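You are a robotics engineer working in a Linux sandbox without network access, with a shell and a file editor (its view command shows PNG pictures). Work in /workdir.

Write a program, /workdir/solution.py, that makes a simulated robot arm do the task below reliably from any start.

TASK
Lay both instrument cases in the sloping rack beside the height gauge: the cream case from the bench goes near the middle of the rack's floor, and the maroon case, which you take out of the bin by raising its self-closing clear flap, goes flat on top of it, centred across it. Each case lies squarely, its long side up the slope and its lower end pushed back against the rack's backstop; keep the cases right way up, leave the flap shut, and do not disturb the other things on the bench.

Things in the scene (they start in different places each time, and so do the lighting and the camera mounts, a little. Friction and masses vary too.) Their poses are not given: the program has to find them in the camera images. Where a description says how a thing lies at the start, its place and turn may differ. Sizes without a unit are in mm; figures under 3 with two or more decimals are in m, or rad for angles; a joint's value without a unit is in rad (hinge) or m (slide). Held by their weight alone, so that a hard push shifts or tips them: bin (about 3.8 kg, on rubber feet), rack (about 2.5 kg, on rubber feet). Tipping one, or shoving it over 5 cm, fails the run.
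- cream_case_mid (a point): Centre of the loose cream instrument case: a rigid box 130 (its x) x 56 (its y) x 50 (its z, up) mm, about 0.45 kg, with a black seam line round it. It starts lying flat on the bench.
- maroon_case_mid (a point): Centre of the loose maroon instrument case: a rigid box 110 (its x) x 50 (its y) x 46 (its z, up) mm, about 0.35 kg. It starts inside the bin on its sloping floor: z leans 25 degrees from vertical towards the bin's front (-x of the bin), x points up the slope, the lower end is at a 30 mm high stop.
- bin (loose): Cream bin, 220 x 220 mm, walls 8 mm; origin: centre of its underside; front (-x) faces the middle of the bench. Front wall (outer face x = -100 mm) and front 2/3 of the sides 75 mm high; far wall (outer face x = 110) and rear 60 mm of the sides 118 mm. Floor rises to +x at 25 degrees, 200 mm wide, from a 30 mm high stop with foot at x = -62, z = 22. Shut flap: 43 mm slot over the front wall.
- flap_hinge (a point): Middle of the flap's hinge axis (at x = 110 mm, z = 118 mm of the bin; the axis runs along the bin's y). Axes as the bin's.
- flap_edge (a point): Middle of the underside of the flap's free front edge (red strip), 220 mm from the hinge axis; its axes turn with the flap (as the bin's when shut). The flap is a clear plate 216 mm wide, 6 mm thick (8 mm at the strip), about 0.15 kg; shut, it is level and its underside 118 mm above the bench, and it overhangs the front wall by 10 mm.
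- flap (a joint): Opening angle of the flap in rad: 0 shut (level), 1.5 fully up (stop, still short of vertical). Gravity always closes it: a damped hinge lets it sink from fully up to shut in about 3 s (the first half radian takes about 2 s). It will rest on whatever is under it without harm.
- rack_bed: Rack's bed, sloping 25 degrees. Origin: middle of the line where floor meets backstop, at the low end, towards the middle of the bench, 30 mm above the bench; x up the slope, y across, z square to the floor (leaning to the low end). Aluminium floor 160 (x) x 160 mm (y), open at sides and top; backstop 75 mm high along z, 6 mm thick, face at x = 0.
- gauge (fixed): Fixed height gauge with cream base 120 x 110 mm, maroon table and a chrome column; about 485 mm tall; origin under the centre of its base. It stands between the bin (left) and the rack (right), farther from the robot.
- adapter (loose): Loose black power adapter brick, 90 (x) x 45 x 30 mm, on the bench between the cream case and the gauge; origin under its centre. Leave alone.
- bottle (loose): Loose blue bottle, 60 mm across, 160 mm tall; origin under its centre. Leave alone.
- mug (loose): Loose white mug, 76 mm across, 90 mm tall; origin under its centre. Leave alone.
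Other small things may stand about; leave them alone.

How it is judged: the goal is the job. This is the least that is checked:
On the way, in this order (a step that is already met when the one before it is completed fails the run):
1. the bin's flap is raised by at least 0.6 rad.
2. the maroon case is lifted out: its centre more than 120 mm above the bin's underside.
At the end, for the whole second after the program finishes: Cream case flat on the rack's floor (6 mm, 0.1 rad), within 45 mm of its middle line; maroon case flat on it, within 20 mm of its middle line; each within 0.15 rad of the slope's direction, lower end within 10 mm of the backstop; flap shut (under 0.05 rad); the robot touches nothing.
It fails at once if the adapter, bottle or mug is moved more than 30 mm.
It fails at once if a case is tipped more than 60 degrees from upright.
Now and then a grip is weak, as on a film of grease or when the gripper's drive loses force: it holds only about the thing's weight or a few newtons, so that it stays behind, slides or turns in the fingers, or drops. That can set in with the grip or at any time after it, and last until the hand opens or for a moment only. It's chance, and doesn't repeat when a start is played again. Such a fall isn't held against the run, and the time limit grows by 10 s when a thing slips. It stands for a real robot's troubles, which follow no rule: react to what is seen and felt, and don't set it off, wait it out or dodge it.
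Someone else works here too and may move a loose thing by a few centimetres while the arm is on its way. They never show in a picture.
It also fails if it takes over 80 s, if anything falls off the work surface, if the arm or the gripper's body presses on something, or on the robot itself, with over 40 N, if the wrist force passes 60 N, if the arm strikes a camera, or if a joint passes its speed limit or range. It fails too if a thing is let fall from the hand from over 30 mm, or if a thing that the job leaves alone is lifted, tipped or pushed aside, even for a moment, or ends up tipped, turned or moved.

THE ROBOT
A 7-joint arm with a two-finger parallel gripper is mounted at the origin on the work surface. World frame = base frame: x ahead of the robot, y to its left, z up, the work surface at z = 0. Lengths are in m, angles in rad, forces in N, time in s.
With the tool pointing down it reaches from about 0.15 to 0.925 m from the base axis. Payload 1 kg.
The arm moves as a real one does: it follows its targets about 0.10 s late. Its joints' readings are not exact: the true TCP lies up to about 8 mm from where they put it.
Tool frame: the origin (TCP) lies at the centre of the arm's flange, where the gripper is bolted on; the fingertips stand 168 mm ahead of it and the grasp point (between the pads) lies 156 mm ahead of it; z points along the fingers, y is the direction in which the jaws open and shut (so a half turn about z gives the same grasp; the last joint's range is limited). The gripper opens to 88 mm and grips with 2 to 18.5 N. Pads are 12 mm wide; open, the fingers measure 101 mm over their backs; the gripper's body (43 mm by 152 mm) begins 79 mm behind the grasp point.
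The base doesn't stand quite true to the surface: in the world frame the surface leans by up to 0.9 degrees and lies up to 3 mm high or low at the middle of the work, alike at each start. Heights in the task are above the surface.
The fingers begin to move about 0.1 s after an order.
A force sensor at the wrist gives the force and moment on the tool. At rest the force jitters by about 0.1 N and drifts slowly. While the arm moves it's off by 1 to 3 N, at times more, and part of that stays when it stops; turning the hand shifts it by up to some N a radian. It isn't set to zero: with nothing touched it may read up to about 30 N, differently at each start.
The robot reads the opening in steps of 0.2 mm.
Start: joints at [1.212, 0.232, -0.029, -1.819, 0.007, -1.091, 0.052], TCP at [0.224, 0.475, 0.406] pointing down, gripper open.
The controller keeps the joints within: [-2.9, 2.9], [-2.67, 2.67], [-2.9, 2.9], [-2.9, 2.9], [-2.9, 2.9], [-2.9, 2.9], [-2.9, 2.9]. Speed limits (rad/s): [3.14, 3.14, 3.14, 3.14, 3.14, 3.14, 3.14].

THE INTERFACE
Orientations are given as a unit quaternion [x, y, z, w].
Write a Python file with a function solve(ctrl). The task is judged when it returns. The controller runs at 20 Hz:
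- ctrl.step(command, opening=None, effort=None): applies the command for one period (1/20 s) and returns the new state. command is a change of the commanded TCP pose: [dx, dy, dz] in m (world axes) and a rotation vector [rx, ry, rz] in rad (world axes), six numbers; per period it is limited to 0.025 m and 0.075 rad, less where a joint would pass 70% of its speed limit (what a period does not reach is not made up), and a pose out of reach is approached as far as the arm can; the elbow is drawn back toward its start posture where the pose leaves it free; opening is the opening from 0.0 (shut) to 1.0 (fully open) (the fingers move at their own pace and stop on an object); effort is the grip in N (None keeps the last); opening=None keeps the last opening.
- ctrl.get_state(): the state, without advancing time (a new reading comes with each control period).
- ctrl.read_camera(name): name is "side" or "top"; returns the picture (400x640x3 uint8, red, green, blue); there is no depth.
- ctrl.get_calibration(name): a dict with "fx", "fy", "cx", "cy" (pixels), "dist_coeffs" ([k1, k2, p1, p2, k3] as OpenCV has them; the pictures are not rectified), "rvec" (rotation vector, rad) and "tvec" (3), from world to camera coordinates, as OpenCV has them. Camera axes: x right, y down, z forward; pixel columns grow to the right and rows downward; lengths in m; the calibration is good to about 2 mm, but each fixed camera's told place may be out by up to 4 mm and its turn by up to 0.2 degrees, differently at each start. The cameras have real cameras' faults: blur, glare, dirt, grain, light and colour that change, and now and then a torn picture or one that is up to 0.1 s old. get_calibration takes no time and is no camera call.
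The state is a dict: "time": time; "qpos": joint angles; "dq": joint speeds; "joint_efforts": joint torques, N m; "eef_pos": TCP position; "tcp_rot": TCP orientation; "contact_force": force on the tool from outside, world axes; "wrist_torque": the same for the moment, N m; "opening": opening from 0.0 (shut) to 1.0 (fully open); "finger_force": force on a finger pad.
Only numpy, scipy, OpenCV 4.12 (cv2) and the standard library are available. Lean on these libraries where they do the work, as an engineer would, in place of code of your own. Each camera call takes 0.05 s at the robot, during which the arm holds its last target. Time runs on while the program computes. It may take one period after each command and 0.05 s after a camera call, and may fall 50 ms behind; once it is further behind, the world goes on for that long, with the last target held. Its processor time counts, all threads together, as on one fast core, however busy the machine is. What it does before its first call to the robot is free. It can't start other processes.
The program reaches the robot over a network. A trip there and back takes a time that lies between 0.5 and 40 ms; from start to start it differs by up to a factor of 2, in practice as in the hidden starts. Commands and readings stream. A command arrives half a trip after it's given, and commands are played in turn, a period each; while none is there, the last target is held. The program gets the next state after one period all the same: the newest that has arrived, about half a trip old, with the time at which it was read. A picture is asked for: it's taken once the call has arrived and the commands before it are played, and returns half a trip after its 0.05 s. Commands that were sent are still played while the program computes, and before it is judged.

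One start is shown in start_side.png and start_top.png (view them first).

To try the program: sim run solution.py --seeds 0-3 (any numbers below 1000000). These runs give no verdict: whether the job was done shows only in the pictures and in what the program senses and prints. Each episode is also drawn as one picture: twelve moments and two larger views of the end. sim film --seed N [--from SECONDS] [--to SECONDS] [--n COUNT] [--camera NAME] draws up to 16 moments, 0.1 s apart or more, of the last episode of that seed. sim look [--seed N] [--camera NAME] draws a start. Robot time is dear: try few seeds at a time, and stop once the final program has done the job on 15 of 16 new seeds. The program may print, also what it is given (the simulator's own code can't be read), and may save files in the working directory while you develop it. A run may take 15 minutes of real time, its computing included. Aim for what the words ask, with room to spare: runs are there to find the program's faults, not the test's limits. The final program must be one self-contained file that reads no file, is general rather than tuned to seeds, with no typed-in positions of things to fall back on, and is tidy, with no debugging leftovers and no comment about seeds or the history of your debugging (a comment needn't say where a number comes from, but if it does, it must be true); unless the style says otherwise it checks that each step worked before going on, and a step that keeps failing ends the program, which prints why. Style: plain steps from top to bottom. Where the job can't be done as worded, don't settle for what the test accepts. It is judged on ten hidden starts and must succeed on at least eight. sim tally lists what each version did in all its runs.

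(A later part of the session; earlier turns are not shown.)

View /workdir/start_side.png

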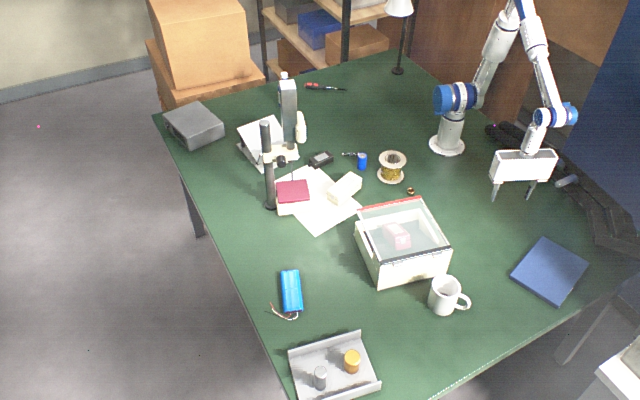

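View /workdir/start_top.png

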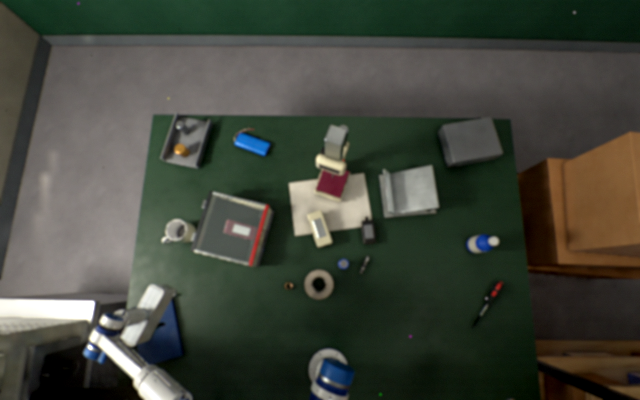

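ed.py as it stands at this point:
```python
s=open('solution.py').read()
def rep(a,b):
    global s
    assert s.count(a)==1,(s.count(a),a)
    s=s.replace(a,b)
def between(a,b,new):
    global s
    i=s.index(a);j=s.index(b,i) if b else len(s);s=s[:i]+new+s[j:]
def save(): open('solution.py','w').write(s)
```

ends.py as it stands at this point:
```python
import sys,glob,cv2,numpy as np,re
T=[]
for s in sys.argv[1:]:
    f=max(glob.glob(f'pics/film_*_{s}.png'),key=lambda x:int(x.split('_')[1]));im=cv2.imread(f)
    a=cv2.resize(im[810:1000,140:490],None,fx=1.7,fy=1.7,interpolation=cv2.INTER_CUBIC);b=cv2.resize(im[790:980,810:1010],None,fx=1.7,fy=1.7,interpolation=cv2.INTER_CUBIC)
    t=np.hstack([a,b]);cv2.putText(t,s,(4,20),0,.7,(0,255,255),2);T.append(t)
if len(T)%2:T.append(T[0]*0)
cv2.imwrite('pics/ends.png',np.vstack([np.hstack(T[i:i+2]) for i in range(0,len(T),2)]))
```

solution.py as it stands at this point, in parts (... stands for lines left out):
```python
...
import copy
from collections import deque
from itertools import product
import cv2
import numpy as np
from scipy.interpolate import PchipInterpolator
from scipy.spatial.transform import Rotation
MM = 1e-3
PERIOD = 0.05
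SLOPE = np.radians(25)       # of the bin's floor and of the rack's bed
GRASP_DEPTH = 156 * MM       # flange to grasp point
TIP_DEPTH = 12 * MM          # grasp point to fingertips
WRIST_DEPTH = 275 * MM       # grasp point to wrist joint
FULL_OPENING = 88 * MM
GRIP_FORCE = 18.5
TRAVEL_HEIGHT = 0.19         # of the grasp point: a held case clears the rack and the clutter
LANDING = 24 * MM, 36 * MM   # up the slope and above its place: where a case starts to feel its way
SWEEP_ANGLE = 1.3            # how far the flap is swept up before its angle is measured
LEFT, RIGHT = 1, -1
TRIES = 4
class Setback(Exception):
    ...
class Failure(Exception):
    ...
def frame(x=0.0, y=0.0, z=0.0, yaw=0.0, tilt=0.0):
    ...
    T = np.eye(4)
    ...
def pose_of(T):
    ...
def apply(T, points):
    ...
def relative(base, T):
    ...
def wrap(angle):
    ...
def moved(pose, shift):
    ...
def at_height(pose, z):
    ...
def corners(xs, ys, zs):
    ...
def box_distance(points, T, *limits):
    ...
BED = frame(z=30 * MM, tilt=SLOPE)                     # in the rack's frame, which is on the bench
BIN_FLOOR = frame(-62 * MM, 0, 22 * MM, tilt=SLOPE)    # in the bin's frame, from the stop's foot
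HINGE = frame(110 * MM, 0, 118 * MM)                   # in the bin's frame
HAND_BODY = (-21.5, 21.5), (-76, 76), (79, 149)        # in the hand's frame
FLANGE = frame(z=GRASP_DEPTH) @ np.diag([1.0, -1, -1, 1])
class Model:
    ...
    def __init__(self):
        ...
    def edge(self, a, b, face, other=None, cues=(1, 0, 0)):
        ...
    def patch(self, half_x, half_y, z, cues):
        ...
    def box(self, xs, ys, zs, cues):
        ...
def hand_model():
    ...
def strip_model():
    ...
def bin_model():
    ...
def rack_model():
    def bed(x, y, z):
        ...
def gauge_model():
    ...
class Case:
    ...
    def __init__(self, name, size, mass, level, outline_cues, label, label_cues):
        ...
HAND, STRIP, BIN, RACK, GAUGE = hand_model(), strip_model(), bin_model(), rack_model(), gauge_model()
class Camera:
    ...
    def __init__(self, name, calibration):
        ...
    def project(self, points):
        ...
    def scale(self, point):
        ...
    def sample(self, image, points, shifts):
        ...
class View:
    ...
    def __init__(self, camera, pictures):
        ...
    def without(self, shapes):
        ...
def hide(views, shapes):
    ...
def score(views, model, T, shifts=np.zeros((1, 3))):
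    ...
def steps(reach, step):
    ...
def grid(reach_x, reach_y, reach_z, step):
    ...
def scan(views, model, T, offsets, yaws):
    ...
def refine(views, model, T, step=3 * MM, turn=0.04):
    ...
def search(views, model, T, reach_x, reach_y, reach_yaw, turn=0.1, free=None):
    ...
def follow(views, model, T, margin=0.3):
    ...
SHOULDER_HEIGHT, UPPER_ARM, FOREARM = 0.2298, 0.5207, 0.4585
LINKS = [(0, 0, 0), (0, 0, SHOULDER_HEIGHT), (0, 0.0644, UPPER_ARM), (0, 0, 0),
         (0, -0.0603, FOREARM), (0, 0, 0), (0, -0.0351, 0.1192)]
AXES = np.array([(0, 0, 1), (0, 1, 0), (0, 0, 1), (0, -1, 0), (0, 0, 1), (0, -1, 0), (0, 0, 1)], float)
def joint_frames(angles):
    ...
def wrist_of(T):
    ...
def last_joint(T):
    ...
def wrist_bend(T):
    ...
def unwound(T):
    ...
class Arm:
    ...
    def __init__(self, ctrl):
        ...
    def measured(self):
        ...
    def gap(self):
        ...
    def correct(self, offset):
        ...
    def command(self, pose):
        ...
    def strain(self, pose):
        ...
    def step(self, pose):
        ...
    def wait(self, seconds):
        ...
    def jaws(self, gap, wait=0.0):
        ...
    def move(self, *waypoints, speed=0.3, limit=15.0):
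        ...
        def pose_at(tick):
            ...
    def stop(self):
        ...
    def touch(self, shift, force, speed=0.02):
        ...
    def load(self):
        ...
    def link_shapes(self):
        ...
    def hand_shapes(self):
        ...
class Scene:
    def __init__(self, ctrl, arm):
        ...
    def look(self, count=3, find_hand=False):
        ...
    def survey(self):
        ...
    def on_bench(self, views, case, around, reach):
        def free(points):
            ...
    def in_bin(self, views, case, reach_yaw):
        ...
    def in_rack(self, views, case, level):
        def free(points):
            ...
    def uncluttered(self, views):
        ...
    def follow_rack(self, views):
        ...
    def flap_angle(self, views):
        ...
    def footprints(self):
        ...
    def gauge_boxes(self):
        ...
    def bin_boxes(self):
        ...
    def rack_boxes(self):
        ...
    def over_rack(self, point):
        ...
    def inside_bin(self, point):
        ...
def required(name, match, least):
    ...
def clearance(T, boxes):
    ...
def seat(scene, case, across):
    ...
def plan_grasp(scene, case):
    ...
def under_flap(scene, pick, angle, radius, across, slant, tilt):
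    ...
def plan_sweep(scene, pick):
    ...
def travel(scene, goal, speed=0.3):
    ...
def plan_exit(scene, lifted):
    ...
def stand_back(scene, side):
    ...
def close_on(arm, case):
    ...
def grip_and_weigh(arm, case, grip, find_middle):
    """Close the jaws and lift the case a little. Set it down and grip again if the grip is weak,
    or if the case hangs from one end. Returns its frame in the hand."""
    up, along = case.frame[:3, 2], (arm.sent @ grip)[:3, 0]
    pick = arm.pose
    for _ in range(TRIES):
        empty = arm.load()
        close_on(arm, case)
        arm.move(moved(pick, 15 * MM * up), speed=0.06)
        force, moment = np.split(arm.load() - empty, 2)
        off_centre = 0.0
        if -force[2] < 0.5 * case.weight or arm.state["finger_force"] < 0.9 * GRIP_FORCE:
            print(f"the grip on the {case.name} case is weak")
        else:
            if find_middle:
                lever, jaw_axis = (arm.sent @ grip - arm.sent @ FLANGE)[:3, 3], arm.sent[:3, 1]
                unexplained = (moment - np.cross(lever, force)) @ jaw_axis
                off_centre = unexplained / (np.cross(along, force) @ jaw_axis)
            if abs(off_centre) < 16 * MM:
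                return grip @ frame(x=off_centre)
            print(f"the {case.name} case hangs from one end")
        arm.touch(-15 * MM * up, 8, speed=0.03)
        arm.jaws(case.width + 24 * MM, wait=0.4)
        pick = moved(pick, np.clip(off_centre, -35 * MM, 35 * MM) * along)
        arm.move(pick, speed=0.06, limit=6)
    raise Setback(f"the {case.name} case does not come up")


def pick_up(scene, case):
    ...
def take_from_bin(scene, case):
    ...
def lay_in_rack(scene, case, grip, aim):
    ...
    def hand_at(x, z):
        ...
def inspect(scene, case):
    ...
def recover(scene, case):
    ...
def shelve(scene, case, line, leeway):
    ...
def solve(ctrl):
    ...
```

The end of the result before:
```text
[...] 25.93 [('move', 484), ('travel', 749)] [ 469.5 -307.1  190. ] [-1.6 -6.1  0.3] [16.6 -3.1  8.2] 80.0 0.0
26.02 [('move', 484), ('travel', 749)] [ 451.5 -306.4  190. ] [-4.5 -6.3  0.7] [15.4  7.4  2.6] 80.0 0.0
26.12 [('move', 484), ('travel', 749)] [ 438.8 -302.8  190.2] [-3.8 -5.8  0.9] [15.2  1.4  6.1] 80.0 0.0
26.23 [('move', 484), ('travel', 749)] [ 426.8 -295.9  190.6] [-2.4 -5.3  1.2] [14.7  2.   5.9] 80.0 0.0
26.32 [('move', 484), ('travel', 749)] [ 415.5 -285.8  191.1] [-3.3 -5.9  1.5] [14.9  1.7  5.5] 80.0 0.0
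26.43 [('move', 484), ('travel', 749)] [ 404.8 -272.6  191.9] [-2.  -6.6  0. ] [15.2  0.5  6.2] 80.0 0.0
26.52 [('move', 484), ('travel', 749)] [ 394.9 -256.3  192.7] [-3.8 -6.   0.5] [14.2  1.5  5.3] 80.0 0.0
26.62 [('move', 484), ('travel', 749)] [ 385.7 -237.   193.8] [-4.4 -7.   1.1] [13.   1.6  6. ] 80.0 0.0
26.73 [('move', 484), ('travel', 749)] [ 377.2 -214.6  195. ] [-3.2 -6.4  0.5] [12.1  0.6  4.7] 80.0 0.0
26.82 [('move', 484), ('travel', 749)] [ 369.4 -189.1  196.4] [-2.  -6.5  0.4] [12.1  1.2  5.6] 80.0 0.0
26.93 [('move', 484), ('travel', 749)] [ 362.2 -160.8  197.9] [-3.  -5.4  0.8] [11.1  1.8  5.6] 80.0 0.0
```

```bash
cd /workdir && ls data/*.pkl | head -50; cat > t16.py <<'E'
import pickle,sys,numpy as np,itertools,glob
from solution import *
np.set_printoptions(precision=2,suppress=True,linewidth=200)
for f in sorted(glob.glob('data/run*.pkl')):
    d=pickle.load(open(f,'rb'));L=d['log']
    G=[(k,list(g)) for k,g in itertools.groupby(L,key=lambda s:tuple(s['st'][1:]))]
    loads=[(k,g) for k,g in G if k[0][0]=='load' and any(n=='pick_up' for n,_ in k)]
    out=[]
    for (k0,a),(k1,b) in zip(loads[::2],loads[1::2]):
        w=lambda g:np.mean([np.r_[s['contact_force'],s['wrist_torque']] for s in g[1:]],0)
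        F,M=np.split(w(b)-w(a),2);T=frame(*b[0]['pose']);jaw=T[:3,1];al=np.cross(jaw,(0,0,1))
        al*=1
        lever=-T[:3,2]*(.156)-np.array([0,0,.006])
        A=(M-np.cross(lever,F))@jaw/(np.cross(al,F)@jaw)
        Fz=np.array([0,0,F[2]]);B=(M-np.cross(lever,Fz))@jaw/(np.cross(al,Fz)@jaw)
        out.append('F %s A %.1f B %.1f'%(F,A*1e3,B*1e3))
    t=[(k,g) for k,g in G if k[0][0]=='touch' and k[1][0]=='lay_in_rack']
    tr=[round(np.linalg.norm(g[-1]['pose'][:3]-g[0]['pose'][:3])*1e3) for k,g in t]
    # sign: hand x against up-slope
    sg=None
    if t:
        R=d['ev'][-1]['rack'];sg=np.sign(frame(*t[0][1][0]['pose'])[:3,0]@R[:3,0])
    print(f,out,'sign',sg,tr)
E
OMP_NUM_THREADS=1 python3 t16.py
```

```text
data/mv13.pkl
data/run100.pkl
data/run101.pkl
data/run102.pkl
data/run103.pkl
data/run104.pkl
data/run105.pkl
data/run106.pkl
data/run107.pkl
data/run11.pkl
data/run110.pkl
data/run111.pkl
data/run112.pkl
data/run113.pkl
data/run120.pkl
data/run13.pkl
data/run18.pkl
data/run18b.pkl
data/run22.pkl
data/run42.pkl
data/run9.pkl
data/seed0.pkl
data/seed1.pkl
data/seed10.pkl
data/seed11.pkl
data/seed12.pkl
data/seed13.pkl
data/seed14.pkl
data/seed15.pkl
data/seed16.pkl
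data/seed17.pkl
data/seed18.pkl
data/seed19.pkl
data/seed2.pkl
data/seed20.pkl
data/seed21.pkl
data/seed22.pkl
data/seed23.pkl
data/seed24.pkl
data/seed25.pkl
data/seed26.pkl
data/seed27.pkl
data/seed28.pkl
data/seed29.pkl
data/seed3.pkl
data/seed30.pkl
data/seed31.pkl
data/seed32.pkl
data/seed33.pkl
data/seed34.pkl
data/run100.pkl ['F [-0.46  0.05 -3.31] A -5.6 B -11.3'] sign 1.0 [43, 30, 6, 37, 31, 5]
data/run101.pkl ['F [-0.25 -0.26 -4.27] A -7.1 B 1.5'] sign -1.0 [37, 21, 5, 38, 32, 5]
data/run102.pkl ['F [-0.06 -0.09 -3.5 ] A 1.9 B 5.2'] sign -1.0 [42, 25, 5, 37, 29, 5]
data/run103.pkl ['F [ 0.1   0.27 -5.25] A 0.3 B 3.4'] sign 1.0 [40, 21, 5, 42, 25, 5]
data/run104.pkl ['F [ 0.13  0.07 -5.6 ] A 9.3 B 5.0'] sign -1.0 [40, 31, 5, 38, 27, 5]
data/run105.pkl ['F [-0.44  0.13 -5.21] A -8.9 B -2.5'] sign 1.0 [41, 30, 5, 40, 27, 5]
data/run106.pkl ['F [ 0.11  0.01 -6.19] A 0.9 B -1.8'] sign -1.0 [38, 30, 5, 38, 24, 4]
data/run107.pkl ['F [ 0.04 -0.6  -4.51] A -5.6 B -0.6'] sign -1.0 [38, 21, 5, 36, 29, 4]
data/run11.pkl ['F [-0.01 -0.41 -4.36] A -21.0 B -10.1', 'F [ 0.27  0.04 -4.73] A 12.3 B 16.5'] sign 1.0 [38, 35, 6, 41, 27, 6]
data/run110.pkl ['F [-0.28 -0.38 -4.56] A -12.6 B 3.8', 'F [ 0.07  0.34 -0.06] A 520.5 B -50.5'] sign None []
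data/run111.pkl ['F [-0.53  0.   -3.29] A -25.9 B -1.5', 'F [-0.13 -0.19 -3.73] A 13.2 B 21.3'] sign -1.0 [52, 46, 4, 16, 46, 5, 2, 2, 5, 40, 32, 5]
data/run112.pkl ['F [-0.07  0.01 -5.7 ] A -4.4 B -2.7'] sign 1.0 [35, 29, 5, 52, 24, 6]
data/run113.pkl ['F [-0.2  -0.13 -4.69] A 6.6 B 0.9'] sign 1.0 [38, 21, 4, 40, 29, 4]
data/run120.pkl ['F [-0.2   0.14 -3.45] A -3.0 B -1.5'] sign -1.0 [36, 31, 5, 38, 31, 5]
data/run13.pkl ['F [-0.02 -0.29 -5.1 ] A 6.9 B 0.2'] sign 1.0 [35, 24, 5, 38, 31, 5]
data/run18.pkl ['F [ 0.05 -0.26 -3.99] A -19.9 B -9.4', 'F [ 0.14 -0.27 -4.02] A 1.7 B 12.3'] sign -1.0 [42, 11, 6, 36, 26, 5]
data/run18b.pkl ['F [-0.22 -0.13 -0.08] A 267.6 B -82.3'] sign None []
data/run22.pkl ['F [-0.14  0.12 -5.87] A 1.1 B 4.4'] sign -1.0 [38, 31, 5, 38, 30, 4]
data/run42.pkl ['F [-0.18 -0.    0.17] A 187.1 B 17.2'] sign -1.0 [41, 24, 5, 38, 31, 5]
data/run9.pkl ['F [ 0.09  0.16 -4.16] A 0.1 B 2.3'] sign 1.0 [37, 31, 4, 41, 27, 4]
```

```bash
cd /workdir && python3 - <<'E'
from ed import *
rep('''        force, moment = np.split(arm.load() - empty, 2)
        off_centre = 0.0
        if -force[2] < 0.5 * case.weight or''','''        force, moment = np.split(arm.load() - empty, 2)
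        weight, off_centre = force * (0, 0, 1), 0.0
        if -weight[2] < 0.5 * case.weight or''')
rep('''                unexplained = (moment - np.cross(lever, force)) @ jaw_axis
                off_centre = unexplained / (np.cross(along, force) @ jaw_axis)''','''                unexplained = (moment - np.cross(lever, weight)) @ jaw_axis
                off_centre = unexplained / (np.cross(along, weight) @ jaw_axis)''')
save()
E
sed -n 783,812p solution.py; python3 -m pyflakes solution.py 2>&1 | head; md5sum solution.py; sim run solution.py --seeds 200-203
```

```text
def grip_and_weigh(arm, case, grip, find_middle):
    """Close the jaws and lift the case a little. Set it down and grip again if the grip is weak,
    or if the case hangs from one end. Returns its frame in the hand."""
    up, along = case.frame[:3, 2], (arm.sent @ grip)[:3, 0]
    pick = arm.pose
    for _ in range(TRIES):
        empty = arm.load()
        close_on(arm, case)
        arm.move(moved(pick, 15 * MM * up), speed=0.06)
        force, moment = np.split(arm.load() - empty, 2)
        weight, off_centre = force * (0, 0, 1), 0.0
        if -weight[2] < 0.5 * case.weight or arm.state["finger_force"] < 0.9 * GRIP_FORCE:
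            print(f"the grip on the {case.name} case is weak")
        else:
            if find_middle:
                lever, jaw_axis = (arm.sent @ grip - arm.sent @ FLANGE)[:3, 3], arm.sent[:3, 1]
                unexplained = (moment - np.cross(lever, weight)) @ jaw_axis
                off_centre = unexplained / (np.cross(along, weight) @ jaw_axis)
            if abs(off_centre) < 16 * MM:
                return grip @ frame(x=off_centre)
            print(f"the {case.name} case hangs from one end")
        arm.touch(-15 * MM * up, 8, speed=0.03)
        arm.jaws(case.width + 24 * MM, wait=0.4)
        pick = moved(pick, np.clip(off_centre, -35 * MM, 35 * MM) * along)
        arm.move(pick, speed=0.06, limit=6)
    raise Setback(f"the {case.name} case does not come up")


def pick_up(scene, case):
    """Pick up a case that lies in the open; returns its frame in the hand."""
f633ee6a4f714bbaf383bb0bed641825  solution.py
seed 200: ran (48.18 s, 1.65 s of it while the program computed)
  peaks (forces smoothed over 0.04 s; joint_speed as a share of its limit): {'wrist_N': 14.53, 'joint_speed': 0.49}
  printed:
    cream case: -7 mm from the backstop, 1 mm from the middle line, turned -0.00 rad
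    maroon case: -3 mm from the backstop, 0 mm from the middle line, turned -0.00 rad
    done
seed 201: ran (45.87 s, 1.43 s of it while the program computed)
  peaks (forces smoothed over 0.04 s; joint_speed as a share of its limit): {'wrist_N': 13.81, 'joint_speed': 0.55}
  printed:
    cream case: felt home, but too pale to see
    maroon case: -4 mm from the backstop, 5 mm from the middle line, turned -0.03 rad
    done
seed 202: ran (51.15 s, 1.46 s of it while the program computed)
  peaks (forces smoothed over 0.04 s; joint_speed as a share of its limit): {'wrist_N': 9.24, 'joint_speed': 0.46}
  printed:
    cream case: -3 mm from the backstop, 6 mm from the middle line, turned -0.02 rad
    maroon case: -4 mm from the backstop, 7 mm from the middle line, turned 0.00 rad
    done
seed 203: ran (53.93 s, 1.55 s of it while the program computed)
  peaks (forces smoothed over 0.04 s; joint_speed as a share of its limit): {'wrist_N': 7.54, 'joint_speed': 0.56}; upsets: ['cream_case was moved 23 mm at 5.9 s']
  printed:
    the cream case has been moved
    cream case: felt home, but too pale to see
    maroon case: -2 mm from the backstop, 2 mm from the middle line, turned -0.05 rad
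    done
seed 200 drawn, picture: /workdir/pics/film_90_200.png
seed 201 drawn, picture: /workdir/pics/film_90_201.png
seed 202 drawn, picture: /workdir/pics/film_90_202.png
seed 203 drawn, picture: /workdir/pics/film_90_203.png
4 run
```

```bash
cd /workdir && python3 ends.py 200 201 202 203
```

View /workdir/pics/ends.png

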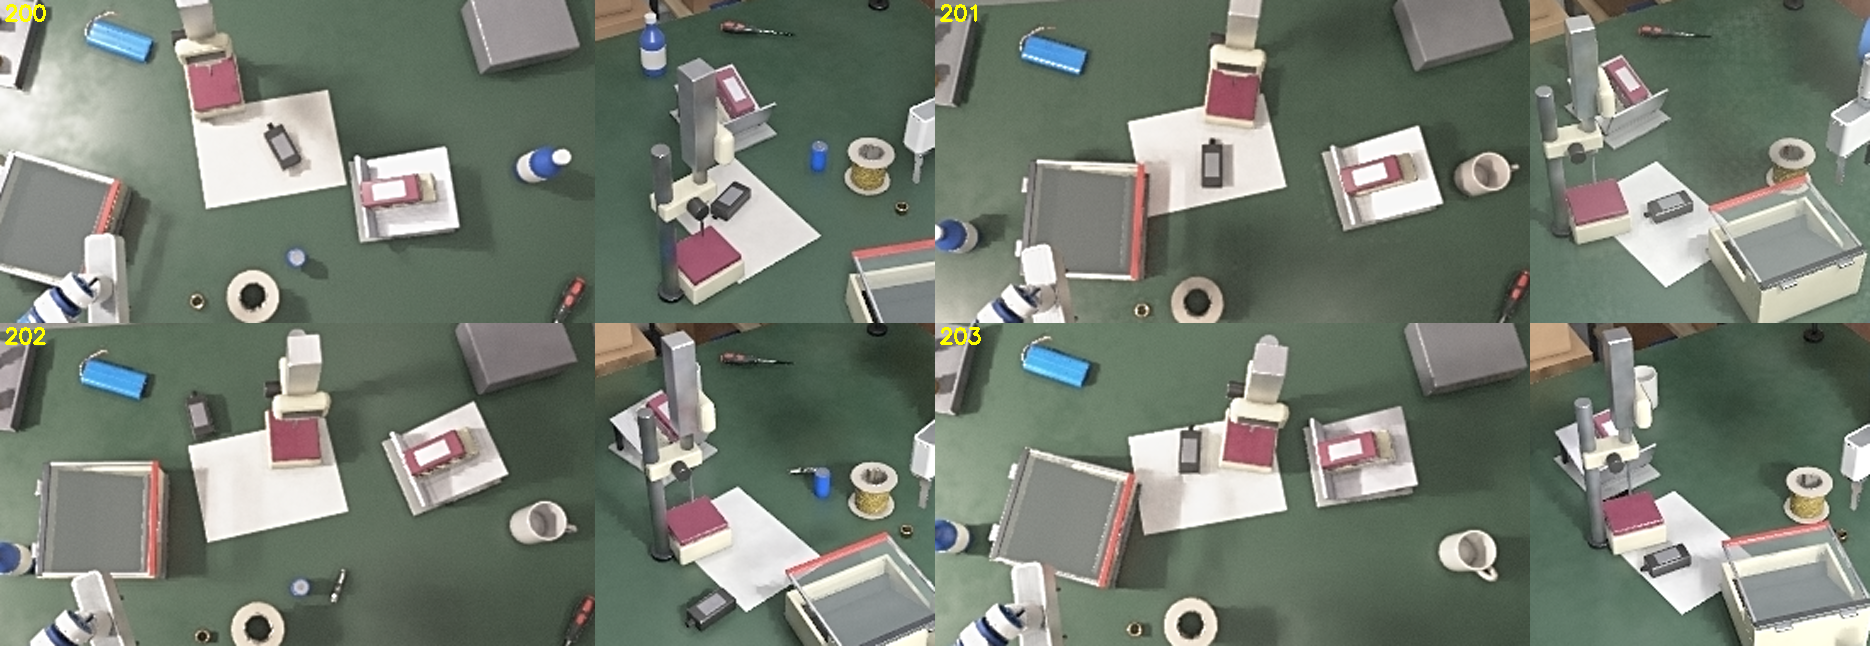

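```bash
cd /workdir && sim run solution.py --seeds 204-209 && python3 ends.py 204 205 206 207 208 209
```

View /workdir/pics/ends.png

```text
seed 204: ran (46.03 s, 1.5 s of it while the program computed)
  peaks (forces smoothed over 0.04 s; joint_speed as a share of its limit): {'wrist_N': 22.49, 'joint_speed': 0.58}
  printed:
    cream case: felt home, but too pale to see
    maroon case: -4 mm from the backstop, 2 mm from the middle line, turned -0.02 rad
    done
seed 205: ran (52.21 s, 1.43 s of it while the program computed)
  peaks (forces smoothed over 0.04 s; joint_speed as a share of its limit): {'wrist_N': 11.26, 'joint_speed': 0.41}; upsets: ['cream_case was moved 21 mm at 3.6 s']
  printed:
    the cream case has been moved
    cream case: felt home, but too pale to see
    maroon case: -4 mm from the backstop, 4 mm from the middle line, turned -0.02 rad
    done
seed 206: ran (50.59 s, 1.5 s of it while the program computed)
  peaks (forces smoothed over 0.04 s; joint_speed as a share of its limit): {'wrist_N': 11.1, 'joint_speed': 0.53}; upsets: ['cream_case was moved 22 mm at 4.3 s']
  printed:
    the cream case has been moved
    cream case: felt home, but too pale to see
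    maroon case: -4 mm from the backstop, 3 mm from the middle line, turned -0.02 rad
    done
seed 207: ran (38.78 s, 3.41 s of it while the program computed)
  peaks (forces smoothed over 0.04 s; joint_speed as a share of its limit): {'wrist_N': 24.87, 'joint_speed': 0.31}; upsets: ['cream_case was moved 16 mm at 3.2 s']
  printed:
    the cream case has been moved
    at 11 s the hand ran into something
    at 19 s the hand ran into something
    at 26 s the hand ran into something
    at 34 s the hand ran into something
    stopped: could not lay the cream case in 4 tries
seed 208: ran (49.37 s, 1.36 s of it while the program computed)
  peaks (forces smoothed over 0.04 s; joint_speed as a share of its limit): {'wrist_N': 10.85, 'joint_speed': 0.51}
  printed:
    cream case: -0 mm from the backstop, 5 mm from the middle line, turned 0.01 rad
    the grip on the maroon case is weak
    maroon case: -2 mm from the backstop, 5 mm from the middle line, turned -0.02 rad
    done
seed 209: ran (46.63 s, 1.38 s of it while the program computed)
  peaks (forces smoothed over 0.04 s; joint_speed as a share of its limit): {'wrist_N': 16.93, 'joint_speed': 0.52}
  printed:
    cream case: 0 mm from the backstop, -2 mm from the middle line, turned 0.01 rad
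    maroon case: -1 mm from the backstop, -1 mm from the middle line, turned -0.01 rad
    done
seed 204 drawn, picture: /workdir/pics/film_96_204.png
seed 205 drawn, picture: /workdir/pics/film_96_205.png
seed 206 drawn, picture: /workdir/pics/film_96_206.png
seed 207 drawn, picture: /workdir/pics/film_96_207.png
seed 208 drawn, picture: /workdir/pics/film_96_208.png
seed 209 drawn, picture: /workdir/pics/film_96_209.png
6 run
```

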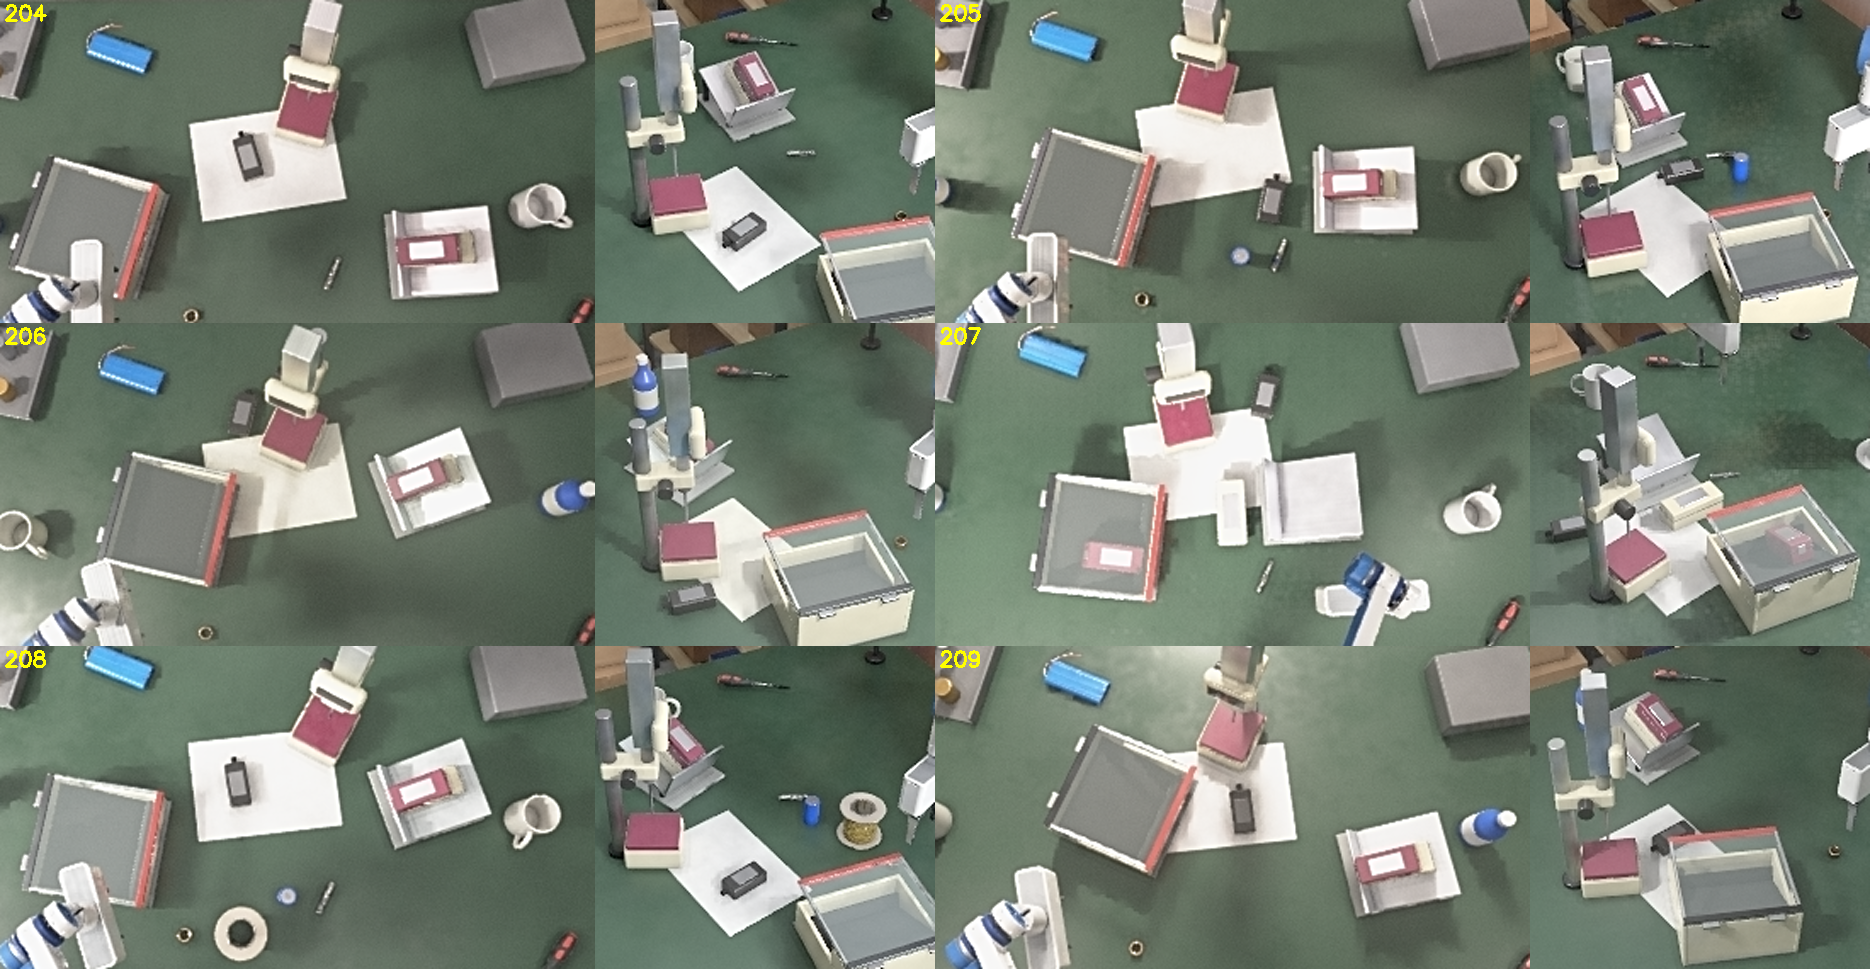

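```bash
cd /workdir && sim film --seed 207 --from 9 --to 12 --n 8 --camera side; sim film --seed 207 --from 9 --to 12 --n 8 --camera top; cat t10.py; cat tp.py; cat probe.py
```

```text
picture: /workdir/pics/part_5_207.png
picture: /workdir/pics/part_6_207.png
import pickle,sys,numpy as np,cv2,solution as S
from tp import crop
np.set_printoptions(precision=2,suppress=True,linewidth=200)
d=pickle.load(open(f'data/run{sys.argv[1]}.pkl','rb'));L=d['log']
if len(sys.argv)>2:
  for s in L[::3]:
    if 23<s['time']<26: print(s['time'],s['qpos'],s['pose'])
class C:
    def __init__(s,st): s.st=st
    def get_state(s): return s.st
    def get_calibration(s,n): return d['cal'][n]
rows=[]
for e in d['ev'][1:]:
    c=C(L[e['i']-1]);arm=S.Arm(c);arm.offset=e['off'];sc=S.Scene(c,arm);r=[]
    for cam,cc in zip(sc.cameras,e['cc']):
        cam.centre=cc;p=d['pics'][e['i']-1,cam.name];T=arm.measured()
        r.append(crop(cam,p,[(S.HAND,T),(S.BIN,e['bin']),(S.RACK,e['rack']),(sc.cream.model,e['cream']),(sc.maroon.model,e['maroon'])],k=3,size=(310,400),at=S.apply(T,(0,0,.06))))
    rows.append(np.vstack(r))
while len(rows)%6: rows.append(rows[0]*0)
cv2.imwrite('pics/e.png',np.vstack([np.hstack(rows[i:i+6]) for i in range(0,len(rows),6)])[...,::-1])
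import importlib,solution as S,numpy as np,cv2,pickle,time,sys
from v import load
np.set_printoptions(precision=1,suppress=True,linewidth=190)
cv2.setNumThreads(1)
class Fake:
    def __init__(s,d): s.d=d;s.i=0
    def get_state(s): return s.d['state']
    def step(s,*a,**k): return s.d['state']
    def get_calibration(s,n): return s.d[n+'_cal']
    def read_camera(s,n): s.i+=1;return s.d[n][s.i%len(s.d[n])]
def par(T): p=S.pose_of(T);return np.r_[p[:2]*1e3,np.degrees(p[3])]
def draw(cam,im,m,T,k,col):
    p,_,f,o,_=np.split(m.rows,5,axis=1);eye=(cam.centre-T[:3,3])@T[:3,:3]-p
    vis=((f*eye).sum(1)>0)&((o*eye).sum(1)<=0)
    for u in cam.project(S.apply(T,p[vis])): cv2.circle(im,tuple(np.round(((u+.5)*k-.5)*4).astype(int)),4,col,-1,cv2.LINE_AA,2)
def crop(cam,pic,items,k=3,size=(190,160),at=None):
    im=cv2.resize(cv2.remap(pic,*cam.maps,cv2.INTER_LINEAR),None,fx=k,fy=k,interpolation=cv2.INTER_CUBIC)
    for m,T in items: draw(cam,im,m,T,k,(255,0,0))
    return cv2.getRectSubPix(im,size,tuple(map(float,cam.project((items[0][1][:3,3] if at is None else at)[None])[0]*k)))
if __name__=='__main__':
    old=pickle.load(open('res.pkl','rb'));res={};tiles=[]
    req=S.required;log=[]
    S.required=lambda n,m,l:(log.append(m[0]),m[1])[1]
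    for s in range(60):
        d=load(s);c=Fake(d);log.clear();t=time.process_time();sc=S.Scene(c,S.Arm(c));sc.survey();t=time.process_time()-t
        res[s]=dict(b=sc.bin,r=sc.rack,c=sc.cream.frame,m=sc.maroon.frame,g=sc.gauge)
        print(s,np.array(log),'%.2f'%t,*[par(res[s][k])-par(old[s][k]) for k in 'brcmg'])
        tiles.append(np.hstack([crop(cam,np.mean(d[cam.name],0).astype(np.uint8),[(sc.cream.model,sc.cream.frame)],size=(160,150)) for cam in sc.cameras]));cv2.putText(tiles[-1],str(s),(2,14),0,.5,(0,0,255),2)
    pickle.dump(res,open('res2.pkl','wb'))
    cv2.imwrite('pics/c.png',np.vstack([np.hstack(tiles[i:i+6]) for i in range(0,60,6)])[...,::-1])
import numpy as np, cv2, pickle, os, time, uuid
def solve(ctrl):
    d={}
    s=ctrl.get_state()
    for n in ("side","top"):
        d[n+"_cal"]=ctrl.get_calibration(n)
        d[n]=[ctrl.read_camera(n) for i in range(5)]
    d['state']=s
    f='/workdir/data/tmp_%s.pkl'%uuid.uuid4().hex[:8]
    pickle.dump(d,open(f,'wb'))
    print('FILE',f)
```

View /workdir/pics/part_5_207.png

View /workdir/pics/part_6_207.png

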